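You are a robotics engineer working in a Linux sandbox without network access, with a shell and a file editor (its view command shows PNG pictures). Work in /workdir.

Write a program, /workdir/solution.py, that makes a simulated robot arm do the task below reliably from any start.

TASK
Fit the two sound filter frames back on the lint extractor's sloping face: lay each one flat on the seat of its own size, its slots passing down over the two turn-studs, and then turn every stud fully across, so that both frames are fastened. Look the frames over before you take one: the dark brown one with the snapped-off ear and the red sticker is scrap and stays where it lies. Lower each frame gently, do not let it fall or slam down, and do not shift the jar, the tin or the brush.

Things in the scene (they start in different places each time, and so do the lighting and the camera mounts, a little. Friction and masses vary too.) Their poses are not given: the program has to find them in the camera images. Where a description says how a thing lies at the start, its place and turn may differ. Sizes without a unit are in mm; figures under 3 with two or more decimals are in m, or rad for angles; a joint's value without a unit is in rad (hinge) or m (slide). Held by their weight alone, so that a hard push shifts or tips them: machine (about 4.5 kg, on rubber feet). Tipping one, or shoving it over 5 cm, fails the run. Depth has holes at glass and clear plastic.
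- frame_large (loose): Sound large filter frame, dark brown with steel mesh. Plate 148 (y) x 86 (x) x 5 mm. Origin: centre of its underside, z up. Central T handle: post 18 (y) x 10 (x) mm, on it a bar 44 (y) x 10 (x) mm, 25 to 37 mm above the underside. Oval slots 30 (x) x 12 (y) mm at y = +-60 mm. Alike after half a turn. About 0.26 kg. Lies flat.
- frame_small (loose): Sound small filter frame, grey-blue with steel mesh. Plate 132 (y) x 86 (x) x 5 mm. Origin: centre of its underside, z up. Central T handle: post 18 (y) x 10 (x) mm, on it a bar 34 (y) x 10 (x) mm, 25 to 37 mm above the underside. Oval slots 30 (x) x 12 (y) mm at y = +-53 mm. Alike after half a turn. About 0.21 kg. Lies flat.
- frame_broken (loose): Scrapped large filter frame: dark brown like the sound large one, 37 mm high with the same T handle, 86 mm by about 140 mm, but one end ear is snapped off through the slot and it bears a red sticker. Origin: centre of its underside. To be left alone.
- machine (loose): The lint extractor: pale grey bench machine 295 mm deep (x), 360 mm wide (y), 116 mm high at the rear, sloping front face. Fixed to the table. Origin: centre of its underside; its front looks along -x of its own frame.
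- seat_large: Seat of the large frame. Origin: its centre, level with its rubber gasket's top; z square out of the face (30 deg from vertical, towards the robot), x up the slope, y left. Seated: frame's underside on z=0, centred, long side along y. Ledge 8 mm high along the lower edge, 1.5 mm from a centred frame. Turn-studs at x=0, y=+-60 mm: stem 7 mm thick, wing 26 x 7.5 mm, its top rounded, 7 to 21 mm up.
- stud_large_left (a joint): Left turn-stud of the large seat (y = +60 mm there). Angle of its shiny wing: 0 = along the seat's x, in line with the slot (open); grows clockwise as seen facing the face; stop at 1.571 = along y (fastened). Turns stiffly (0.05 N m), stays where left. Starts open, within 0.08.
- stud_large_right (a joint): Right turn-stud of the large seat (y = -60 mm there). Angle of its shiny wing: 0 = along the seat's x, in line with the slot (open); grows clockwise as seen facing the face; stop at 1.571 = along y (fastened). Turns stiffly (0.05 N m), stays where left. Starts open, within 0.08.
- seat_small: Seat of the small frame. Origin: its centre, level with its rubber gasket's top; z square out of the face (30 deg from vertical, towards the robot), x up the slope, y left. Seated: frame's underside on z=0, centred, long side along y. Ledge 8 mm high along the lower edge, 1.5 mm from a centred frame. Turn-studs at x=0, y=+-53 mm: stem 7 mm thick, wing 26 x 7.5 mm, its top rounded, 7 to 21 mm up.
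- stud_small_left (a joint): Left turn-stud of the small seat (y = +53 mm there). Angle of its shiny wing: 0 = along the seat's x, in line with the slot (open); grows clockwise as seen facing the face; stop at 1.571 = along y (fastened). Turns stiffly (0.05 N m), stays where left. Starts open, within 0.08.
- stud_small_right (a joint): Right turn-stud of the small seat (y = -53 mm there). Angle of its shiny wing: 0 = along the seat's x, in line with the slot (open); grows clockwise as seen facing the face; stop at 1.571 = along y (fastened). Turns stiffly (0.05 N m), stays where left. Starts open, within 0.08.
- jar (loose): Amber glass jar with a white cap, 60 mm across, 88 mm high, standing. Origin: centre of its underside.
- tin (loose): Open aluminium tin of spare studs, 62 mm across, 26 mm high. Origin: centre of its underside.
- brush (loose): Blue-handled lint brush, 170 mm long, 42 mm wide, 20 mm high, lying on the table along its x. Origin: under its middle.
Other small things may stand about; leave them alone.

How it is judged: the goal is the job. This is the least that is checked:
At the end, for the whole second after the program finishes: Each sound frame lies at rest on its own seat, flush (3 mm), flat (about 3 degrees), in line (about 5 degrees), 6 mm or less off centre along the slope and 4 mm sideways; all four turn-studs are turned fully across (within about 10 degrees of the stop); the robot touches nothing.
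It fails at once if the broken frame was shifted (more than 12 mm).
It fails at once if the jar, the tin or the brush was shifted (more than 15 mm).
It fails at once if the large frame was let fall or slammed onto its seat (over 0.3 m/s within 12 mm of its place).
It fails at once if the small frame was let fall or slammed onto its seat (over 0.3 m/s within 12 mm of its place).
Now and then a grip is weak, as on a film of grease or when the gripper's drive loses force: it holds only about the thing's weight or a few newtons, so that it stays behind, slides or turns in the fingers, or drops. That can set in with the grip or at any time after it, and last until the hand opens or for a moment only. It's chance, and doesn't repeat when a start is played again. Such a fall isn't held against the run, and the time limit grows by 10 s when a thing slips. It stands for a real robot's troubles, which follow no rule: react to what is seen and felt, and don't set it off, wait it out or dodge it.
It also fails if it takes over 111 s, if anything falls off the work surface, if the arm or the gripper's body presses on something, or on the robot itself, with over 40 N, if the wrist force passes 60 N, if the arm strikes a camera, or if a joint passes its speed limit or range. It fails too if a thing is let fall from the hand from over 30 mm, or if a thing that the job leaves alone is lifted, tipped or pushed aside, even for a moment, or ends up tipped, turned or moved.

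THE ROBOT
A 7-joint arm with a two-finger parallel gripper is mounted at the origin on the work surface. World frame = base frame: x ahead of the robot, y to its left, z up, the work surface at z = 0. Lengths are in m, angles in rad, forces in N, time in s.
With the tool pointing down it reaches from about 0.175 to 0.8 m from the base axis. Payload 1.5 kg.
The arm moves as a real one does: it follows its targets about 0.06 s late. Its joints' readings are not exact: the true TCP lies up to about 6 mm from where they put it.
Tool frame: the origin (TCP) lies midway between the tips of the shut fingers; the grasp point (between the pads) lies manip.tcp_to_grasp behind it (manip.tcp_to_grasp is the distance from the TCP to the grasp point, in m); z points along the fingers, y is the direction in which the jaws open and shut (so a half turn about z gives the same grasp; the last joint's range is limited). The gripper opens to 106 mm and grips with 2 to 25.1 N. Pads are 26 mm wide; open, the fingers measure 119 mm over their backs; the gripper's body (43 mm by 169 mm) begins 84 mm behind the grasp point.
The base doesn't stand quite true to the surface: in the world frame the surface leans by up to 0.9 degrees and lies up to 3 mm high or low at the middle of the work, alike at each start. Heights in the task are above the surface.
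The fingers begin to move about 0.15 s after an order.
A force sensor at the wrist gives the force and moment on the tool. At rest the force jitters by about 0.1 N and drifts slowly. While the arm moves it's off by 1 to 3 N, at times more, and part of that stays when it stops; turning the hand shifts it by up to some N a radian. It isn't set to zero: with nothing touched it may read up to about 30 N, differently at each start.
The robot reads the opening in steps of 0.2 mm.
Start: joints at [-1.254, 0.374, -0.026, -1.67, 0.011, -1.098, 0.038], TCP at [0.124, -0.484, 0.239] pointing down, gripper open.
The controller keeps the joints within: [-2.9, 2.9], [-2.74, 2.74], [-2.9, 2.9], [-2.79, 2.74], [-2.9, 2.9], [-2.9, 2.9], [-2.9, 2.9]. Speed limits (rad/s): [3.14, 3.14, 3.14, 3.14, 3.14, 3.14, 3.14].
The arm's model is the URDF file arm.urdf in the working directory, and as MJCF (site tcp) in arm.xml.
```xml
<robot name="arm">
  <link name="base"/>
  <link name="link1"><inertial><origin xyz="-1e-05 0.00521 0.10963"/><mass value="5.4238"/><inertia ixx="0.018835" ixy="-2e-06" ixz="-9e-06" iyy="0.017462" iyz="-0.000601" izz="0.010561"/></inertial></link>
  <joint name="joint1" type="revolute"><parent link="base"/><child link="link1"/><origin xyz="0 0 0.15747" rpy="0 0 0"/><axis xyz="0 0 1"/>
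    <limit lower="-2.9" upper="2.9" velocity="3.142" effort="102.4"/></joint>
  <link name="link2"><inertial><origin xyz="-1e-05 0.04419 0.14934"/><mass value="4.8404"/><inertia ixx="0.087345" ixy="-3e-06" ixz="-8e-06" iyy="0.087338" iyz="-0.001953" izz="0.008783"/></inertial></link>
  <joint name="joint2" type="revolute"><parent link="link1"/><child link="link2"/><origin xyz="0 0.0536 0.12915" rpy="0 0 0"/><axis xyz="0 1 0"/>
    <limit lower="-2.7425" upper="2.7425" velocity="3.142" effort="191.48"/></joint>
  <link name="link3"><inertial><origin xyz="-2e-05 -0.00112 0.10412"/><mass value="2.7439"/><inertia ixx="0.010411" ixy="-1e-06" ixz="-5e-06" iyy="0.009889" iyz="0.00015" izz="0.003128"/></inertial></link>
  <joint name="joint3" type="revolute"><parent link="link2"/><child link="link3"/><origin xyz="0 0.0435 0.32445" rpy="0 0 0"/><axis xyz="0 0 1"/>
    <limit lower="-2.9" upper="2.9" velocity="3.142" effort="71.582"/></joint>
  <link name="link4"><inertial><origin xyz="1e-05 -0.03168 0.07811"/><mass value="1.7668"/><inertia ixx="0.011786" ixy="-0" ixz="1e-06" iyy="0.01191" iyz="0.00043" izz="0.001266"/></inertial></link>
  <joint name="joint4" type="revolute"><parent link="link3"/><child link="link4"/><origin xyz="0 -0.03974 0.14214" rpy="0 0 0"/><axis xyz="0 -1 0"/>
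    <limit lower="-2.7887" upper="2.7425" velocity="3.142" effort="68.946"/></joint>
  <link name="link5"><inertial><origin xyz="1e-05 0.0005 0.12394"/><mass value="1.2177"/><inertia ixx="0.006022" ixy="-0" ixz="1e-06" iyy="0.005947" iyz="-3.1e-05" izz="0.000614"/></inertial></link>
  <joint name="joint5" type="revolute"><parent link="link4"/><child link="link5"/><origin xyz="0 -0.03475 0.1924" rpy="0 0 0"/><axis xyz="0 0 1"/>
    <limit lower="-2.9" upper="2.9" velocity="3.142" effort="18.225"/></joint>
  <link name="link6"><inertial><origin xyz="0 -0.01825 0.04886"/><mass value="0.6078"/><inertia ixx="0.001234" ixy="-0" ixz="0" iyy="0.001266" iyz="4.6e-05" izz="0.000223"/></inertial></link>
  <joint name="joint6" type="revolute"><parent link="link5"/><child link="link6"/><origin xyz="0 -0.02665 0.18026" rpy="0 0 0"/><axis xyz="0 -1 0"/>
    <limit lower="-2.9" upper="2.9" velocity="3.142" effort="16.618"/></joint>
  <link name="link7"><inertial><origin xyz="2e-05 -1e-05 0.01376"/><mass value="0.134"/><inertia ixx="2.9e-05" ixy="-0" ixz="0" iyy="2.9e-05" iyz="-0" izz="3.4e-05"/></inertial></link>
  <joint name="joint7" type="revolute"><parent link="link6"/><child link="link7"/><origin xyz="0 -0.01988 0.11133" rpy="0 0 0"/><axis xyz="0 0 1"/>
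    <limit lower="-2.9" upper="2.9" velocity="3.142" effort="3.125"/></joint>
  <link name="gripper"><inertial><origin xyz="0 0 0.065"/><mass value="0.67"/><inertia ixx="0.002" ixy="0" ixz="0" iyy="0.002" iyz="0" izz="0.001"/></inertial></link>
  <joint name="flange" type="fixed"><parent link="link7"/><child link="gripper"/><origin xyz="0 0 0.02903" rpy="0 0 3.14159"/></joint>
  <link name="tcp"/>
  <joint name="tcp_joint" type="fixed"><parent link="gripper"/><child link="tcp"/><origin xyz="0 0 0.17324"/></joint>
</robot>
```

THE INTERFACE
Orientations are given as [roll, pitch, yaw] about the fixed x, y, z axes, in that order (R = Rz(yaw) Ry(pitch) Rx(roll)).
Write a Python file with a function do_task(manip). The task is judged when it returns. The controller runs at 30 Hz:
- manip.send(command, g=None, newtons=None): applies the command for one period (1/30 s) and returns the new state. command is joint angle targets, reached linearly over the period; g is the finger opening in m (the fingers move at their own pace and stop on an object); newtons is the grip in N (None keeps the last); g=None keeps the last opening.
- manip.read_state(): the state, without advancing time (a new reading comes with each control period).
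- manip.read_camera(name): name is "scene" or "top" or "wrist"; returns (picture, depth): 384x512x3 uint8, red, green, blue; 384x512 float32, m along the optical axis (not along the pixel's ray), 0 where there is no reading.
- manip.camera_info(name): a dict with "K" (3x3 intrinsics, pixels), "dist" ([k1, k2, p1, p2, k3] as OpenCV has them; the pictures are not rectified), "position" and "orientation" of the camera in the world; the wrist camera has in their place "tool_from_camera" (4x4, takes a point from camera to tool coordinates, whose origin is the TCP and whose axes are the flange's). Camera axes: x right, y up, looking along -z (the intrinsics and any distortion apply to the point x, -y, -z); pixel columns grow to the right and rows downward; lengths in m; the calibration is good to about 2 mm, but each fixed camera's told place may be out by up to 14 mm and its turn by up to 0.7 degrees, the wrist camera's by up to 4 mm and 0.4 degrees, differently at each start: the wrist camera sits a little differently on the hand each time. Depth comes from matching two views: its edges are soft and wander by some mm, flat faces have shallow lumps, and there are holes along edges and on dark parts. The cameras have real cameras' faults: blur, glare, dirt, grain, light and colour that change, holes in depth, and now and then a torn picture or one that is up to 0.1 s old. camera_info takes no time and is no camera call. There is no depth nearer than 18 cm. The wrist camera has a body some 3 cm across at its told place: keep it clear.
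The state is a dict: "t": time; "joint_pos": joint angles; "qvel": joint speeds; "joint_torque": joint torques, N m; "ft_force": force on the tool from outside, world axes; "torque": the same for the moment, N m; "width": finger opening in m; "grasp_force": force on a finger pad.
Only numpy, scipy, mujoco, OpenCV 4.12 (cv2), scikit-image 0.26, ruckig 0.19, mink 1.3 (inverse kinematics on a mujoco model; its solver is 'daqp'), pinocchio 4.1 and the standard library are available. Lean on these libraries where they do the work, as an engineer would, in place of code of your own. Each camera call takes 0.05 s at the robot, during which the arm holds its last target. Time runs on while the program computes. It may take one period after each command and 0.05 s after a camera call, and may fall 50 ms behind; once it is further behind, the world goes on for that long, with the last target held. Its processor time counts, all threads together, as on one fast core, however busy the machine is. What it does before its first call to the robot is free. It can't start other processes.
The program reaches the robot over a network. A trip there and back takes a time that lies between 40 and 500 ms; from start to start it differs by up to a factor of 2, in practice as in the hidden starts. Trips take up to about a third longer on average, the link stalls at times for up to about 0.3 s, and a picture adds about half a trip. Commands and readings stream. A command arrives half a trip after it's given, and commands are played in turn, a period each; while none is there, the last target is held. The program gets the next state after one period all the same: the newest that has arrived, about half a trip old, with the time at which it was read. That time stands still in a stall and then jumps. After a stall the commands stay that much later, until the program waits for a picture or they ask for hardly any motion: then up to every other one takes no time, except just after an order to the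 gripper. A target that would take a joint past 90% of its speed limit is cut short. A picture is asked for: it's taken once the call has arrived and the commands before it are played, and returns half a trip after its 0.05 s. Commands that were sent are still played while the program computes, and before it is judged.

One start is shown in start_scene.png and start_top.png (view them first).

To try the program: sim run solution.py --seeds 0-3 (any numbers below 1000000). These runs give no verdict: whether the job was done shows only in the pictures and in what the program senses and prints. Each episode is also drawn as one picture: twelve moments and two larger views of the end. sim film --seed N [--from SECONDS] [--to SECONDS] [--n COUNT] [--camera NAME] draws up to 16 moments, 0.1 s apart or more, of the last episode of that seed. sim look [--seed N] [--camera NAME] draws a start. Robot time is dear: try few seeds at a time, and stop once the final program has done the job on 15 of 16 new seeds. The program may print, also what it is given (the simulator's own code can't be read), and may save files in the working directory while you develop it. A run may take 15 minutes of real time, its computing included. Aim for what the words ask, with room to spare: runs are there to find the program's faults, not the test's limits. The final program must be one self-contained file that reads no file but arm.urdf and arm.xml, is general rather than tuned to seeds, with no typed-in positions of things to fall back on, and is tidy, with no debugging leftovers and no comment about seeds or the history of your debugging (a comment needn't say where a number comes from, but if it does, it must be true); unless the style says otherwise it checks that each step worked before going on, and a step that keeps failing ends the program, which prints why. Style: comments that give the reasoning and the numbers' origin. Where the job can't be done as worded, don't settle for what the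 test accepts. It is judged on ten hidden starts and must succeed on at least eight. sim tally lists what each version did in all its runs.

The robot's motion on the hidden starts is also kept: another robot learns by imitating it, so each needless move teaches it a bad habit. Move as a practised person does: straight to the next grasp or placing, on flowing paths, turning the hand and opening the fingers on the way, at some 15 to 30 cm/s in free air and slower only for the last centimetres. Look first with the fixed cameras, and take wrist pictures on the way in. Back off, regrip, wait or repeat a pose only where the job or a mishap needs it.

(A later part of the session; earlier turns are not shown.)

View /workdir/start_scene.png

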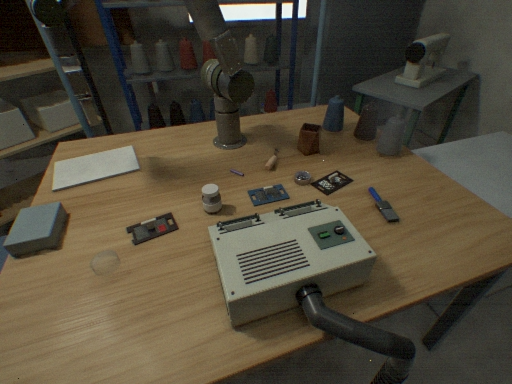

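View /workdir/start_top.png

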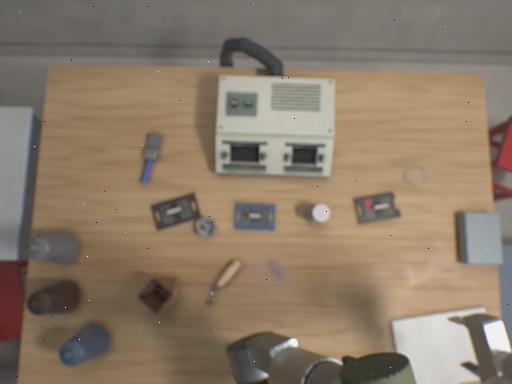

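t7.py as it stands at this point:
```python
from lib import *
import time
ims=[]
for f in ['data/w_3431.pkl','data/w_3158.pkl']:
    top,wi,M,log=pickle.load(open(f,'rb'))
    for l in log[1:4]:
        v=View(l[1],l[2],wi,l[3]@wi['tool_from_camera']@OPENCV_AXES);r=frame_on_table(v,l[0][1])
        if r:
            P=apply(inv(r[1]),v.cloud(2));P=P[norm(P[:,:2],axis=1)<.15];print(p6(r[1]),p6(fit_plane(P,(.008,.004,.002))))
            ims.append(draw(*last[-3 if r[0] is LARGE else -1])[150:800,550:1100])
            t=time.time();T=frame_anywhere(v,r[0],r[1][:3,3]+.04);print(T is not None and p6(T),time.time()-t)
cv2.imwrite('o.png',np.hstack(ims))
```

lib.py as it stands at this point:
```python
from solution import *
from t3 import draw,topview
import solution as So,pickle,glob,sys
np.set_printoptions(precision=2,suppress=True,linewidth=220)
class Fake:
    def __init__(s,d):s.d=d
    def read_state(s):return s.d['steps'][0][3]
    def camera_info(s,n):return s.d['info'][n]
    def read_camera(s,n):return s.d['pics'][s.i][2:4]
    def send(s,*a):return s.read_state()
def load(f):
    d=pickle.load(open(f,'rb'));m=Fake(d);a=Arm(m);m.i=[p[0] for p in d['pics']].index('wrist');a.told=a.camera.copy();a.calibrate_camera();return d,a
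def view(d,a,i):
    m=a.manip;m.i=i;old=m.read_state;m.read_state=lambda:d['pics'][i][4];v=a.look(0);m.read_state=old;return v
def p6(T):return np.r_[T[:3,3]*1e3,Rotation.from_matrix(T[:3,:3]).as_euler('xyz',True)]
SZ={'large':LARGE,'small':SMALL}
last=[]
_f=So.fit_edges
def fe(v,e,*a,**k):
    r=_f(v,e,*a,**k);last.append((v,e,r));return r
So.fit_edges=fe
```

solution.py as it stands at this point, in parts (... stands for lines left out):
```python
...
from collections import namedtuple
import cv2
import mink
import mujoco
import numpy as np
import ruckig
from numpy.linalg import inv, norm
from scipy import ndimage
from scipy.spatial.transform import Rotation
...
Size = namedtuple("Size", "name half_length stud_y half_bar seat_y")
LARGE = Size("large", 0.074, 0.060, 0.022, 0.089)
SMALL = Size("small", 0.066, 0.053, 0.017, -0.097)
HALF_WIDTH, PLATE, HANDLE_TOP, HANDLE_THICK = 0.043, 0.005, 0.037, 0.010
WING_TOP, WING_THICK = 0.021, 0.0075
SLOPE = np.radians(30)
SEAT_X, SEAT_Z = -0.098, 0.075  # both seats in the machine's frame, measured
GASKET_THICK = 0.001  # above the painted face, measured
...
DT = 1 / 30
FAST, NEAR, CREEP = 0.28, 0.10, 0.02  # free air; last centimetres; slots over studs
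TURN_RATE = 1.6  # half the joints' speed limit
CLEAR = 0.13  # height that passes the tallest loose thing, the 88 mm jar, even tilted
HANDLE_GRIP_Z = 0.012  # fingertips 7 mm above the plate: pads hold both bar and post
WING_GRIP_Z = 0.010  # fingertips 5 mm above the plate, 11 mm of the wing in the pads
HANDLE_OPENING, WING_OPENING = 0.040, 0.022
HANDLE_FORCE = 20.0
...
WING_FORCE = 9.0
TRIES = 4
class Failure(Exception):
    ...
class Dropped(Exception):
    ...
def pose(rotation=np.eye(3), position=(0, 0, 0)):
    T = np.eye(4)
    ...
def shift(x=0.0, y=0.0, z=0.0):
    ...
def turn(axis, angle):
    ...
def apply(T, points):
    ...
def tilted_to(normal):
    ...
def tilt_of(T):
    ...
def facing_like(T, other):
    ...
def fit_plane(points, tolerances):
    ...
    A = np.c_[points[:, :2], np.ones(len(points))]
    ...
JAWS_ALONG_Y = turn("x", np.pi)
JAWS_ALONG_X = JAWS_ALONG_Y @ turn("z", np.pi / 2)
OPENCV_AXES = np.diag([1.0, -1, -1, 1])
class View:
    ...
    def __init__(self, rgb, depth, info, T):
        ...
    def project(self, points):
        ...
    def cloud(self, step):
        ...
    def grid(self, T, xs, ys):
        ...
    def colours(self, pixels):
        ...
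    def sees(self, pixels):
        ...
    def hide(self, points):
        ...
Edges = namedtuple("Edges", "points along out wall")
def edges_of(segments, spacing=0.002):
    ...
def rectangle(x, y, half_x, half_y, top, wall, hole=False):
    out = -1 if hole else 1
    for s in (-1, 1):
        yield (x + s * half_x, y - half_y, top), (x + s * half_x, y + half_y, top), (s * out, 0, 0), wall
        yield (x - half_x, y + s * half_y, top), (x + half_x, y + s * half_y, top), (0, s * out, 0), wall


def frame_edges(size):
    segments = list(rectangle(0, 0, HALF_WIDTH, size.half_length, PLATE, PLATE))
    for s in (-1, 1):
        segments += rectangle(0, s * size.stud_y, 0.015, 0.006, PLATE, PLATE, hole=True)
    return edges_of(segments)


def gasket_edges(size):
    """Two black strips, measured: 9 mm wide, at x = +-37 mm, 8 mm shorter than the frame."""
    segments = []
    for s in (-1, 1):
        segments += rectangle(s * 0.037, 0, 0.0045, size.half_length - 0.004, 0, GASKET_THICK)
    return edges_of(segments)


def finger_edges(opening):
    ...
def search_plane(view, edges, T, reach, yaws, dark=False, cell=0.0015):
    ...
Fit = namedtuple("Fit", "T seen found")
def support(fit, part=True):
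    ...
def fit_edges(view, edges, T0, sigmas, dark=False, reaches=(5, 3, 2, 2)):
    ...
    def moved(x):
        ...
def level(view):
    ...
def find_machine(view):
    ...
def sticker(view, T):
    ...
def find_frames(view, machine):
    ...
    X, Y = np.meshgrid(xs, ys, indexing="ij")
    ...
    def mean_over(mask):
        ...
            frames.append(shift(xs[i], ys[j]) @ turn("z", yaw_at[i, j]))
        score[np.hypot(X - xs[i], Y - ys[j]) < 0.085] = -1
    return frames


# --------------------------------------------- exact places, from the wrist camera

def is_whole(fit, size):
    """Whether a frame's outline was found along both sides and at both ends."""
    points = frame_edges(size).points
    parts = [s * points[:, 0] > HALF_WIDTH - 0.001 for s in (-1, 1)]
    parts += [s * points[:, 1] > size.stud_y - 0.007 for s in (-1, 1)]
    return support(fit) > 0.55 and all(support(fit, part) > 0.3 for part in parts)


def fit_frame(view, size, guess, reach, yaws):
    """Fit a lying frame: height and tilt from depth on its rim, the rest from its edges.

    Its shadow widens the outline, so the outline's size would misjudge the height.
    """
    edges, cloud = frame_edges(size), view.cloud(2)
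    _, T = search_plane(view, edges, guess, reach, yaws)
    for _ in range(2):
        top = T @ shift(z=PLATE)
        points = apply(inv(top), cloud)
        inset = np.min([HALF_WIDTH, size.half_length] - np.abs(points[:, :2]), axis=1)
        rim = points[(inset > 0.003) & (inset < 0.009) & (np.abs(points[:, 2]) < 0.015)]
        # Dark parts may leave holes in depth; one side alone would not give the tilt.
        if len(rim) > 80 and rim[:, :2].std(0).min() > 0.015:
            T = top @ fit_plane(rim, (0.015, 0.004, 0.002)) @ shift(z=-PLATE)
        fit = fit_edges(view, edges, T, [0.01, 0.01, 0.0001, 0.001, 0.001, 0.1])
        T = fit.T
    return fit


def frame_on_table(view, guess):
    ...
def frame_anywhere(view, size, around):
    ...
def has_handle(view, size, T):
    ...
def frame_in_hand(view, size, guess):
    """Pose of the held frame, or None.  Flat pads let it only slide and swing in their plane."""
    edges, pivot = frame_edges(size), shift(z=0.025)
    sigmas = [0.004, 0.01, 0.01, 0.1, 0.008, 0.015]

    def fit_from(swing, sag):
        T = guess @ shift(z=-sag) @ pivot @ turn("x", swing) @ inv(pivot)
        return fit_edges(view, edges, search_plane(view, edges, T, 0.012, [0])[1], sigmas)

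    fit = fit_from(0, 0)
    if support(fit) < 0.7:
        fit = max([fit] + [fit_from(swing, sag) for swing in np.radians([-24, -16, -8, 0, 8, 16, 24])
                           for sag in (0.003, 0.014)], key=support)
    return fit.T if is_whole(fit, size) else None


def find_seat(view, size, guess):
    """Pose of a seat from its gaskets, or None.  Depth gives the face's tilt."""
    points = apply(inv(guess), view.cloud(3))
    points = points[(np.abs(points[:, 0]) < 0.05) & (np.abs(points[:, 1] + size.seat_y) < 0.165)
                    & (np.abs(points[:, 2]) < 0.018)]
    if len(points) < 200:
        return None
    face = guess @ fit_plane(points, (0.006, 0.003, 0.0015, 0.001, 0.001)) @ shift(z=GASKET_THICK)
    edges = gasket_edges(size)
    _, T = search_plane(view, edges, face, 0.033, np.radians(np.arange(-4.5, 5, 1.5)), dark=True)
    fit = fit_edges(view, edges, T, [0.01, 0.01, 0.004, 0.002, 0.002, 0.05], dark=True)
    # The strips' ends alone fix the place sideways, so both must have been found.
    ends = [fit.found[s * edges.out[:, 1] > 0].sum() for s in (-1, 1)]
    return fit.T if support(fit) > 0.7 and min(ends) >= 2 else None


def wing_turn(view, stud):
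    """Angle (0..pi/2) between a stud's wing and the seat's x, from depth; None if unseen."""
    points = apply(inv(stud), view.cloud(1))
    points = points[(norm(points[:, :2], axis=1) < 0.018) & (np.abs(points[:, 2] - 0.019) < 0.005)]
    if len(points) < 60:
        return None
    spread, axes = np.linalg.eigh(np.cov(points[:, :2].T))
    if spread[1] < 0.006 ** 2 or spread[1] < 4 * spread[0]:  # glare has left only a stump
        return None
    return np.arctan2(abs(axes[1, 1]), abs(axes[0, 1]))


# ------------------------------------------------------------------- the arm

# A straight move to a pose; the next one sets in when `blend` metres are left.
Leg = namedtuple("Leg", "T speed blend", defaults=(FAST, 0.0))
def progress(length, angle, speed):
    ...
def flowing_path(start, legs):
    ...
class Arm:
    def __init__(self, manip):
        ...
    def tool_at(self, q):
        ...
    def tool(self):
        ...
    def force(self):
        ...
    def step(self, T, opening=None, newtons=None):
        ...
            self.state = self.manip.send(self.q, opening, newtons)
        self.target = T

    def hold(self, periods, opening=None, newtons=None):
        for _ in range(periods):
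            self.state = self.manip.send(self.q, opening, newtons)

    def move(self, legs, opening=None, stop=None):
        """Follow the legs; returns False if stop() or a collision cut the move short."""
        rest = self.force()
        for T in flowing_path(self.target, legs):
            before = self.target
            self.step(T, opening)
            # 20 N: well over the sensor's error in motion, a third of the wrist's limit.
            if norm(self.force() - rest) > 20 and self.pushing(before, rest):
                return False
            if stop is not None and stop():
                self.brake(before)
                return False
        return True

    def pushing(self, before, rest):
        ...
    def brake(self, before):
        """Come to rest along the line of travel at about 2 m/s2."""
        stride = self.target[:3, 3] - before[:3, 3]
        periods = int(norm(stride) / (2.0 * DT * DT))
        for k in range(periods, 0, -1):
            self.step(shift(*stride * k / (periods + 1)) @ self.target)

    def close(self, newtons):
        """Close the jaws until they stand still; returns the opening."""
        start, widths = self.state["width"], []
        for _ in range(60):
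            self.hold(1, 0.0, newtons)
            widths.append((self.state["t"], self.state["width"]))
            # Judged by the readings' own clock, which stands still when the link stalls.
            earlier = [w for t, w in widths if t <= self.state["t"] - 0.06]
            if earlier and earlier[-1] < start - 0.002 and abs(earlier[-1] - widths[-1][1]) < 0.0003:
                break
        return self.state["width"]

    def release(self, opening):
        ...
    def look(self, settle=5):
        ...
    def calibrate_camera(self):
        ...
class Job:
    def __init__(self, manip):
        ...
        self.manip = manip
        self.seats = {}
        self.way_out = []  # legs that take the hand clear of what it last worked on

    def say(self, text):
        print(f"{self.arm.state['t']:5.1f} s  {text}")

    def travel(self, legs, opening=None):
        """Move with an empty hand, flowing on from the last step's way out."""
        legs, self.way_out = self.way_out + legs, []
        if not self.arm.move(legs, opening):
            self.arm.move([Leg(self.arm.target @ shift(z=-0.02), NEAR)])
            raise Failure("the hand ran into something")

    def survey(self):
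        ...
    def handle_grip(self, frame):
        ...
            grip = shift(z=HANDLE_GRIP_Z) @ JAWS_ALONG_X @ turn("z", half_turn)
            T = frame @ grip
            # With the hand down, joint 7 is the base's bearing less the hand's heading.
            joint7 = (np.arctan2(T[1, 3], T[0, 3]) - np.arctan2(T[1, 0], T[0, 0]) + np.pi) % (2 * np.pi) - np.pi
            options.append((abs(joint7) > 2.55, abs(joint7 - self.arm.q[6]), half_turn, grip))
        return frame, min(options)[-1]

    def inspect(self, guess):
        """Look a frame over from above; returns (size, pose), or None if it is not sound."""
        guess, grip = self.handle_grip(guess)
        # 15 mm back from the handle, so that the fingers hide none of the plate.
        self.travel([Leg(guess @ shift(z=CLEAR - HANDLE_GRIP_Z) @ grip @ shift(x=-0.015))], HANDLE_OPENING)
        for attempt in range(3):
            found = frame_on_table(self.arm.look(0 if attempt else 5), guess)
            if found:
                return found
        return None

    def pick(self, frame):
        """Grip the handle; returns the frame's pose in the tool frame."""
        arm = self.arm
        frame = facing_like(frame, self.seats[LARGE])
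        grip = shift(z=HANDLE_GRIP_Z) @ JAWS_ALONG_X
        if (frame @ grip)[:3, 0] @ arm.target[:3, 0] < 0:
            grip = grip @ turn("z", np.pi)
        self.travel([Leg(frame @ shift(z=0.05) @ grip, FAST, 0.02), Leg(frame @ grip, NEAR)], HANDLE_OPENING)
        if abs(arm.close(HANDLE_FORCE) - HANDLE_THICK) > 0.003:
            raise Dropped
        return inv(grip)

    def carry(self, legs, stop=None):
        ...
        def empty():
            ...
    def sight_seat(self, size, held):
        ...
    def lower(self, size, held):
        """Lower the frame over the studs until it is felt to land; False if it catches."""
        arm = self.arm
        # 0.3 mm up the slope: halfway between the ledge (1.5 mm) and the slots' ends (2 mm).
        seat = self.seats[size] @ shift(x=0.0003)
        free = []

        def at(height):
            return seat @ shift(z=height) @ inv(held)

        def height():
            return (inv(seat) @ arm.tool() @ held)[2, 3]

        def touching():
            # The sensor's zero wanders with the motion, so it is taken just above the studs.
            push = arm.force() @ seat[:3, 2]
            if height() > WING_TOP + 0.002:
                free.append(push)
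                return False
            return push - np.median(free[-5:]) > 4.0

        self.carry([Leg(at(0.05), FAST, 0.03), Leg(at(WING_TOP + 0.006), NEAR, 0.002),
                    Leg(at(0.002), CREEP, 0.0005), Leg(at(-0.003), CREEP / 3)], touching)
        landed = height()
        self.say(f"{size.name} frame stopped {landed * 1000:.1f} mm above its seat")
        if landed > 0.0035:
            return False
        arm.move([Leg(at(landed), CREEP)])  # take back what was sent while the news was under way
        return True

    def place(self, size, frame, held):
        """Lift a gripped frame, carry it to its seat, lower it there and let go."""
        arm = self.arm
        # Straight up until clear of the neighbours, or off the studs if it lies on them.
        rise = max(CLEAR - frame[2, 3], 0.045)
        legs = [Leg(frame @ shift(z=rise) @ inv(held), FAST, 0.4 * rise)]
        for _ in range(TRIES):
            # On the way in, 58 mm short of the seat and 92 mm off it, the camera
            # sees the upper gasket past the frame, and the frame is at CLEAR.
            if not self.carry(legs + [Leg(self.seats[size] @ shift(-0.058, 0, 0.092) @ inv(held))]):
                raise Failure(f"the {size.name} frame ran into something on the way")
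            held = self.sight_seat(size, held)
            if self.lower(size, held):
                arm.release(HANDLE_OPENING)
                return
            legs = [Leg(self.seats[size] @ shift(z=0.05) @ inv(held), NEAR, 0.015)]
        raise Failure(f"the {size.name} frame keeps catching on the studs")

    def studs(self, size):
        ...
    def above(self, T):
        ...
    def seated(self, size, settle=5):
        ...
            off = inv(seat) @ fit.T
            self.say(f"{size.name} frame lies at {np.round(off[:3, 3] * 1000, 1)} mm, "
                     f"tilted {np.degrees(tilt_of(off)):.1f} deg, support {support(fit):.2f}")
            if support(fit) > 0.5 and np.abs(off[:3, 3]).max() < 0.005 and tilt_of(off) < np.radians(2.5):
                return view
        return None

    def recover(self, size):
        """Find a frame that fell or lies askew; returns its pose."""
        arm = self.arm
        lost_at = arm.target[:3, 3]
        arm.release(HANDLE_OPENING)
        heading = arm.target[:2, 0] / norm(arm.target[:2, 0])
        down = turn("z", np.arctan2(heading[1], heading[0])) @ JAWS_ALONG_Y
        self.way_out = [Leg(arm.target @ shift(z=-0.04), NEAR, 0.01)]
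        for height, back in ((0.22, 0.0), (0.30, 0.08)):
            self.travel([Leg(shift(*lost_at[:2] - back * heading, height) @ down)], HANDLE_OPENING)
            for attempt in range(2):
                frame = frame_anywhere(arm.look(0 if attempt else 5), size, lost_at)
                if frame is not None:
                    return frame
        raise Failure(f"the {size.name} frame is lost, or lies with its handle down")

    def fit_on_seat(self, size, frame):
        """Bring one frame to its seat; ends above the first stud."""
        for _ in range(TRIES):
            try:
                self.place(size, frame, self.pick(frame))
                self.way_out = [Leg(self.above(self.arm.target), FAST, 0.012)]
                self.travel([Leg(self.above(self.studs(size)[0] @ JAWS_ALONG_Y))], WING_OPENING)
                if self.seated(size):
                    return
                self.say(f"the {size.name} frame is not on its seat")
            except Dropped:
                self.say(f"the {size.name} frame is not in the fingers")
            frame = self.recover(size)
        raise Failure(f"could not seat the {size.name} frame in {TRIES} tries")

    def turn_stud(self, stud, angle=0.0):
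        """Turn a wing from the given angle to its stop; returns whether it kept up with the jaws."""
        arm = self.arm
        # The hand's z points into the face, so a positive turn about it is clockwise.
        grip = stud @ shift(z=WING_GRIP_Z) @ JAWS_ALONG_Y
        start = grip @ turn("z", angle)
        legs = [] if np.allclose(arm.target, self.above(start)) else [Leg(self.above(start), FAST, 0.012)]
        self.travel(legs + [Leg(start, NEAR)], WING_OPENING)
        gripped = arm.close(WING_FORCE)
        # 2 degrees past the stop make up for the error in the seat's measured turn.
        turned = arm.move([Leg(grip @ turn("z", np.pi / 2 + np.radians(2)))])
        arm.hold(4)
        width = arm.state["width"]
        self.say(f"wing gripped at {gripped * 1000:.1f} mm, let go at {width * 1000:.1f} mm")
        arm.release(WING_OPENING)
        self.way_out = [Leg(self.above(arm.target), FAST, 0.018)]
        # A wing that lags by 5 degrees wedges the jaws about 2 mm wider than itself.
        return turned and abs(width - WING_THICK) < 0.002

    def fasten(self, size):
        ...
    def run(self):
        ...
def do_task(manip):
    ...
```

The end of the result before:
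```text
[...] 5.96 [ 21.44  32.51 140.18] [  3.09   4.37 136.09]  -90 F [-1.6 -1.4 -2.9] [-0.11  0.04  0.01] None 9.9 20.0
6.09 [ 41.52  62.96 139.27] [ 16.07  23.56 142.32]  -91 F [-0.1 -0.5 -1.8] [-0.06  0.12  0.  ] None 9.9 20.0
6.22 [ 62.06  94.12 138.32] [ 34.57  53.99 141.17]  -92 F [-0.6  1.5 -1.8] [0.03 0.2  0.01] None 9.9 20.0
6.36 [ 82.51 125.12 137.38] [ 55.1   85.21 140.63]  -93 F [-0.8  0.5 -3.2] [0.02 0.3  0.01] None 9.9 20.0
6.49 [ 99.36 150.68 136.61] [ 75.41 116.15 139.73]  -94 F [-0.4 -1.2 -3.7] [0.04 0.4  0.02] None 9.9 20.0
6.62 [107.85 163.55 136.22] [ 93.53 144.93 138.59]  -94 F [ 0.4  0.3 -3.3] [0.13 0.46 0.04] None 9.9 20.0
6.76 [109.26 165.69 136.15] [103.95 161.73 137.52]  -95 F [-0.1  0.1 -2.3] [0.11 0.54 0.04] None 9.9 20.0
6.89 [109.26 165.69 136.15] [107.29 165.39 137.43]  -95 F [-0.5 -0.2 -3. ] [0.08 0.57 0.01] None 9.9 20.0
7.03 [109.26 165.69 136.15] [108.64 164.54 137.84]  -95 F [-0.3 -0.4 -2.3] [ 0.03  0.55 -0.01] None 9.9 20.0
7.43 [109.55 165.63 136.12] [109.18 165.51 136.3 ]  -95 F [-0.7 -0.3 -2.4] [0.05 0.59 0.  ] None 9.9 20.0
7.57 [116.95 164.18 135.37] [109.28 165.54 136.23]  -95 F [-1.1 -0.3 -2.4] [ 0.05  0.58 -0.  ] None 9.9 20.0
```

```bash
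cd /workdir; python - <<'E'
s=open('solution.py').read()
def rep(a,b,n=1):
    global s
    assert s.count(a)>=1,a
    s=s.replace(a,b)
def between(a,b,new):
    global s
    i=s.index(a);j=s.index(b,i);s=s[:i]+new+s[j:]
between('def frame_edges','def gasket_edges','''def frame_edges(size, windows=True):
    """A frame's outline, its slots (31 x 13 mm as seen, with their bevel) and its mesh windows.

    The windows (measured) are less crisp, but no shadow of the frame falls beside them.
    """
    segments = list(rectangle(0, 0, HALF_WIDTH, size.half_length, PLATE, PLATE))
    inner, outer = 0.0095, size.stud_y - 0.011
    for s in (-1, 1):
        segments += rectangle(0, s * size.stud_y, 0.0153, 0.0065, PLATE, PLATE, hole=True)
        if windows:
            segments += rectangle(0, s * (outer + inner) / 2, 0.030, (outer - inner) / 2, PLATE, 0.002, hole=True)
    return edges_of(segments)


''')
between('def is_whole','def fit_frame','''def is_whole(fit, size):
    """Whether a lying frame was found along both sides and both ends (the scrap one lacks an end)."""
    points = frame_edges(size).points
    parts = [s * points[:, 0] > HALF_WIDTH - 0.001 for s in (-1, 1)]
    parts += [s * points[:, 1] > size.stud_y for s in (-1, 1)]
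    return support(fit) > 0.55 and all(support(fit, part) > 0.35 for part in parts)


''')
rep("edges, pivot = frame_edges(size), shift","edges, pivot = frame_edges(size, windows=False), shift")
rep("    return fit.T if is_whole(fit, size) else None\n\n\ndef find_seat","""    # Sideways the place hangs on the plate's ends; the fingers hide most of one.
    ends = np.abs(edges.points[:, 1]) > size.half_length - 0.001
    return fit.T if support(fit) > 0.6 and support(fit, ends) > 0.5 else None


def find_seat""")
between('def find_seat','def wing_turn','''def find_seat(view, size, guess):
    """Pose of a seat from its gaskets, or None.  Depth gives the face's tilt."""
    cloud, edges = view.cloud(2), gasket_edges(size)
    points = apply(inv(guess), cloud)
    heights = points[np.all(np.abs(points) < [0.05, 0.11, 0.018], axis=1), 2]
    if len(heights) < 100:
        return None
    _, T = search_plane(view, edges, guess @ shift(z=np.median(heights)), 0.036,
                        np.radians(np.arange(-4.5, 5, 1.5)), dark=True)
    # The bare face: short of the ledge and of the lid's lip (x = +65 mm, measured),
    # and off the other seat, where a frame may lie.
    points = apply(inv(T), cloud)
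    towards_other = -np.sign(size.seat_y) * points[:, 1]
    bare = points[(points[:, 0] > -0.042) & (points[:, 0] < 0.057) & (np.abs(points[:, 2]) < 0.008)
                  & (towards_other > -size.half_length - 0.005) & (towards_other < size.half_length + 0.032)]
    if len(bare) < 100:
        return None
    face = T @ fit_plane(bare, (0.005, 0.003, 0.0015, 0.001, 0.001)) @ shift(z=GASKET_THICK)
    _, T = search_plane(view, edges, face, 0.009, np.radians([-0.75, 0, 0.75]), dark=True)
    fit = fit_edges(view, edges, T, [0.01, 0.01, 0.002, 0.001, 0.001, 0.05], dark=True)
    # The strips' ends alone fix the place sideways, so both must have been found.
    ends = [fit.found[s * edges.out[:, 1] > 0].sum() for s in (-1, 1)]
    return fit.T if support(fit) > 0.7 and min(ends) >= 4 else None


''')
rep('''    def move(self, legs, opening=None, stop=None):
        """Follow the legs; returns False if stop() or a collision cut the move short."""
        rest = self.force()
        for T in flowing_path(self.target, legs):
            before = self.target
            self.step(T, opening)
''','''    def move(self, legs, opening=None, stop=None, grip=None):
        """Follow the legs; returns False if stop() or a collision cut the move short.

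        With grip (N) the jaws are told to shut 0.1 s before the end: they start
        0.15 s late and so set off just as the hand arrives.
        """
        rest, path = self.force(), flowing_path(self.target, legs)
        for left, T in zip(range(len(path), 0, -1), path):
            before = self.target
            self.step(T, *((0.0, grip) if grip and left <= 3 else (opening,)))
''')
between('    def close(self','    def look(','''    def await_grip(self):
        """Wait until the closing jaws stand still; returns the opening."""
        start, widths = self.state["width"], []
        for _ in range(60):
            self.hold(1)
            widths.append((self.state["t"], self.state["width"]))
            # Judged by the readings' own clock, which stands still when the link stalls.
            earlier = [w for t, w in widths if t <= self.state["t"] - 0.05]
            if earlier and earlier[-1] < start - 0.002 and abs(earlier[-1] - widths[-1][1]) < 0.0003:
                break
        return self.state["width"]

    def release(self, opening):
        """Open the jaws and wait until they are seen to let go; returns the opening just before."""
        widths = [self.state["width"]]
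        for _ in range(60):
            self.hold(1, opening)
            widths.append(self.state["width"])
            if widths[-1] > min(widths[0] + 0.004, opening - 0.001):
                return widths[max(len(widths) - 5, 0)]
        raise Failure("the gripper does not open")

''')
rep('''def travel(self, legs, opening=None):''','''def travel(self, legs, opening=None, grip=None):''')
rep("self.arm.move(legs, opening):","self.arm.move(legs, opening, grip=grip):")
rep('''        self.travel([Leg(frame @ shift(z=0.05) @ grip, FAST, 0.02), Leg(frame @ grip, NEAR)], HANDLE_OPENING)
        if abs(arm.close(HANDLE_FORCE) - HANDLE_THICK) > 0.003:''','''        self.travel([Leg(frame @ shift(z=0.05) @ grip, FAST, 0.02), Leg(frame @ grip, NEAR)],
                    HANDLE_OPENING, HANDLE_FORCE)
        if abs(arm.await_grip() - HANDLE_THICK) > 0.003:''')
rep('''[Leg(start, NEAR)], WING_OPENING)
        gripped = arm.close(WING_FORCE)''','''[Leg(start, NEAR)], WING_OPENING, WING_FORCE)
        gripped = arm.await_grip()''')
rep('''        arm.hold(4)
        width = arm.state["width"]
''','''        width = arm.release(WING_OPENING)
''')
rep('''mm")
        arm.release(WING_OPENING)
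''','''mm")
''')
rep('''Leg(at(WING_TOP + 0.006), NEAR, 0.002),
                    Leg(at(0.002), CREEP, 0.0005), Leg(at(-0.003), CREEP / 3)]''','''Leg(at(WING_TOP + 0.008), NEAR, 0.002),
                    Leg(at(0.003), CREEP, 0.0005), Leg(at(-0.004), CREEP / 2.5)]''')
rep("if landed > 0.0035:","if landed > 0.0045:  # the ledge is 8 mm high, the seat's height known to about 2 mm")
between("            # On the way in, 58 mm","                raise Failure(f\"the {size.name} frame ran",'''            # A point on the way in, with the frame still at CLEAR, from which the camera
            # sees the upper gasket past the frame's side and both gaskets past its end.
            lookout = self.seats[size] @ shift(-0.058, 0, 0.092) @ inv(held) @ shift(x=-0.03)
            if not self.carry(legs + [Leg(lookout)]):
''')
between("    def recover(","    def fit_on_seat",'''    def recover(self, size, lost_at):
        """Find a frame that fell or lies askew near a point; returns its pose."""
        arm = self.arm
        arm.release(HANDLE_OPENING)
        self.way_out = [Leg(arm.target @ shift(z=-0.04), NEAR, 0.015)]
        _, grip = self.handle_grip(shift(*lost_at[:2]))
        # From 0.2 m the camera covers some 0.4 m of table; the second look is wider still.
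        for height, back in ((0.2, 0.0), (0.3, 0.04)):
            self.travel([Leg(shift(*lost_at[:2], height) @ grip @ shift(x=-back))], HANDLE_OPENING)
            for attempt in range(2):
                rough = frame_anywhere(arm.look(0 if attempt else 5), size, lost_at)
                if rough is not None:
                    self.hover_over(rough)
                    fit = fit_frame(arm.look(), size, rough, 0.012, np.radians([-3, 0, 3]))
                    return fit.T if is_whole(fit, size) else rough
        raise Failure(f"the {size.name} frame is lost, or lies with its handle down")

''')
between("    def inspect(","        for attempt in range(3)",'''    def hover_over(self, frame):
        """Bring the open hand above a handle, 15 mm back so that the fingers do not hide the plate."""
        frame, grip = self.handle_grip(frame)
        self.travel([Leg(frame @ shift(z=CLEAR - HANDLE_GRIP_Z) @ grip @ shift(x=-0.015))], HANDLE_OPENING)

    def inspect(self, guess):
        """Look a frame over from above; returns (size, pose), or None if it is not sound."""
        self.hover_over(guess)
''')
rep('''is not on its seat")
''','''is not on its seat")
                lost_at = self.seats[size][:3, 3]
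''')
rep('''in the fingers")
            frame = self.recover(size)''','''in the fingers")
                lost_at = self.arm.tool()[:3, 3]
            frame = self.recover(size, lost_at)''')
open('solution.py','w').write(s)
E
python replay.py 34312:2,6,7,9 31582:4,7,9 | sed 's/np.float64//g'; python t7.py; python - <<'E'
from lib import *
d,a=load('data/r_31582.pkl');S=d['notes'][-1][-1]['large']
for p in (11,12,13,14):
    T=frame_anywhere(view(d,a,p),LARGE,S[:3,3]);print(p,T is not None and p6(inv(S)@facing_like(T,S)))
E
```

```text
data/r_34312.pkl
2 inspect large ['0.78', '0.59'] 0.09
3 inspect large ['0.79', '0.60'] 0.09
4 inspect large ['0.79', '0.60'] 0.09
5 inspect small ['0.65', '0.80'] 0.11
6 sight_seat True 0.87 [-0.46 -0.89 -1.14  0.24 -0.08  0.11] True 1.00 [-5.84 -3.47  1.97  0.62  0.66  2.71]
7 seated 0.58 [-0.42  0.75  2.31  0.57 -0.21  0.22] [(0.0005230866649210183), (0.04158646875144869)]
8 seated 0.77 [-0.05  0.93  2.01  0.28 -0.59  0.16] [(1.525890399360019), (1.5598911441952013)]
9 inspect None ['0.50', '0.54'] 0.68
10 inspect None ['0.49', '0.52'] 0.69
11 inspect None ['0.49', '0.50'] 0.69
data/r_31582.pkl
2 inspect small ['0.55', '0.80'] 0.11
3 sight_seat True 0.85 [-0.12 -0.08  2.   -0.12 -0.01  0.06] True 1.00 [ 3.35 -9.74 -1.31 -1.09  0.43 -1.4 ]
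4 seated 0.67 [-1.65  0.5  -2.32  0.03 -0.47 -0.17] [(0.03684082250110821), (0.0847210028655082)]
5 seated 0.68 [-2.1   1.19 -2.96 -0.01 -0.69 -0.01] [None, (1.5545674928198183)]
6 inspect None ['0.71', '0.52'] 0.21
7 sight_seat True 0.92 [-0.15 -0.76  1.69  0.1  -0.35  0.13] True 1.00 [-1.78  0.23 -2.04  0.03 -0.37  0.14]
8 sight_seat True 0.90 [-0.14 -0.75  1.62  0.13 -0.3   0.13] True 1.00 [-0.7   0.66 -2.38 -0.08 -0.58  0.09]
9 seated 0.58 [-1.06  4.94 -5.91  2.48  0.31 -0.13] [(0.0791612610979376), None]
10 seated 0.73 [-2.36 -0.01 -6.18  2.45  0.26 -0.22] [(0.07774014438628006), None]
15 sight_seat True 0.93 [-0.17 -1.27  1.53 -0.09 -0.38  0.13] True 1.00 [ 1.12  0.01 -4.01  2.48  0.02  0.89]
16 sight_seat True 0.90 [-0.17 -1.28  1.54 -0.09 -0.4   0.13] True 1.00 [ 1.3   0.11 -3.93  2.51 -0.02  0.93]
17 sight_seat True 0.92 [-0.17 -1.29  1.56 -0.09 -0.39  0.13] True 1.00 [ 1.11  0.09 -3.93  2.51  0.    0.92]
18 sight_seat True 0.91 [-0.17 -1.29  1.55 -0.09 -0.38  0.13] True 1.00 [ 1.01  0.1  -3.9   2.46 -0.09  0.89]
[434.38  41.98   0.47  -0.29   0.14   9.27] [ 0.    0.    0.27  0.11 -0.01 -0.  ]
[434.38  41.98   0.47  -0.29   0.14   9.27] 0.8421149253845215
[469.15 332.74  -2.27  -0.53   0.06 -30.02] [ 0.    0.    0.09  0.03 -0.11 -0.  ]
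[469.16 332.74  -2.27   0.53  -0.06 149.97] 0.7326505184173584
[ 469.15 -268.58    0.6    -0.16    0.23   13.32] [ 0.    0.   -0.27 -0.04  0.   -0.  ]
[ 469.15 -268.58    0.6    -0.16    0.23   13.32] 0.6089274883270264
[490.19 334.89  -6.74  -0.4    0.34 -11.37] [0.   0.   0.18 0.04 0.02 0.  ]
[490.19 334.89  -6.74   0.4   -0.35 168.63] 0.7555446624755859
11 False
12 False
13 [-2.94  2.61 -6.93  2.79  0.51 -0.11]
14 [-1.25  3.33 -5.98  2.74  0.05  0.68]
```

```bash
cd /workdir; python replay.py 34312:2,5,7,9 31582:2,6,4,9,5 >/dev/null
```

View /workdir/o.png

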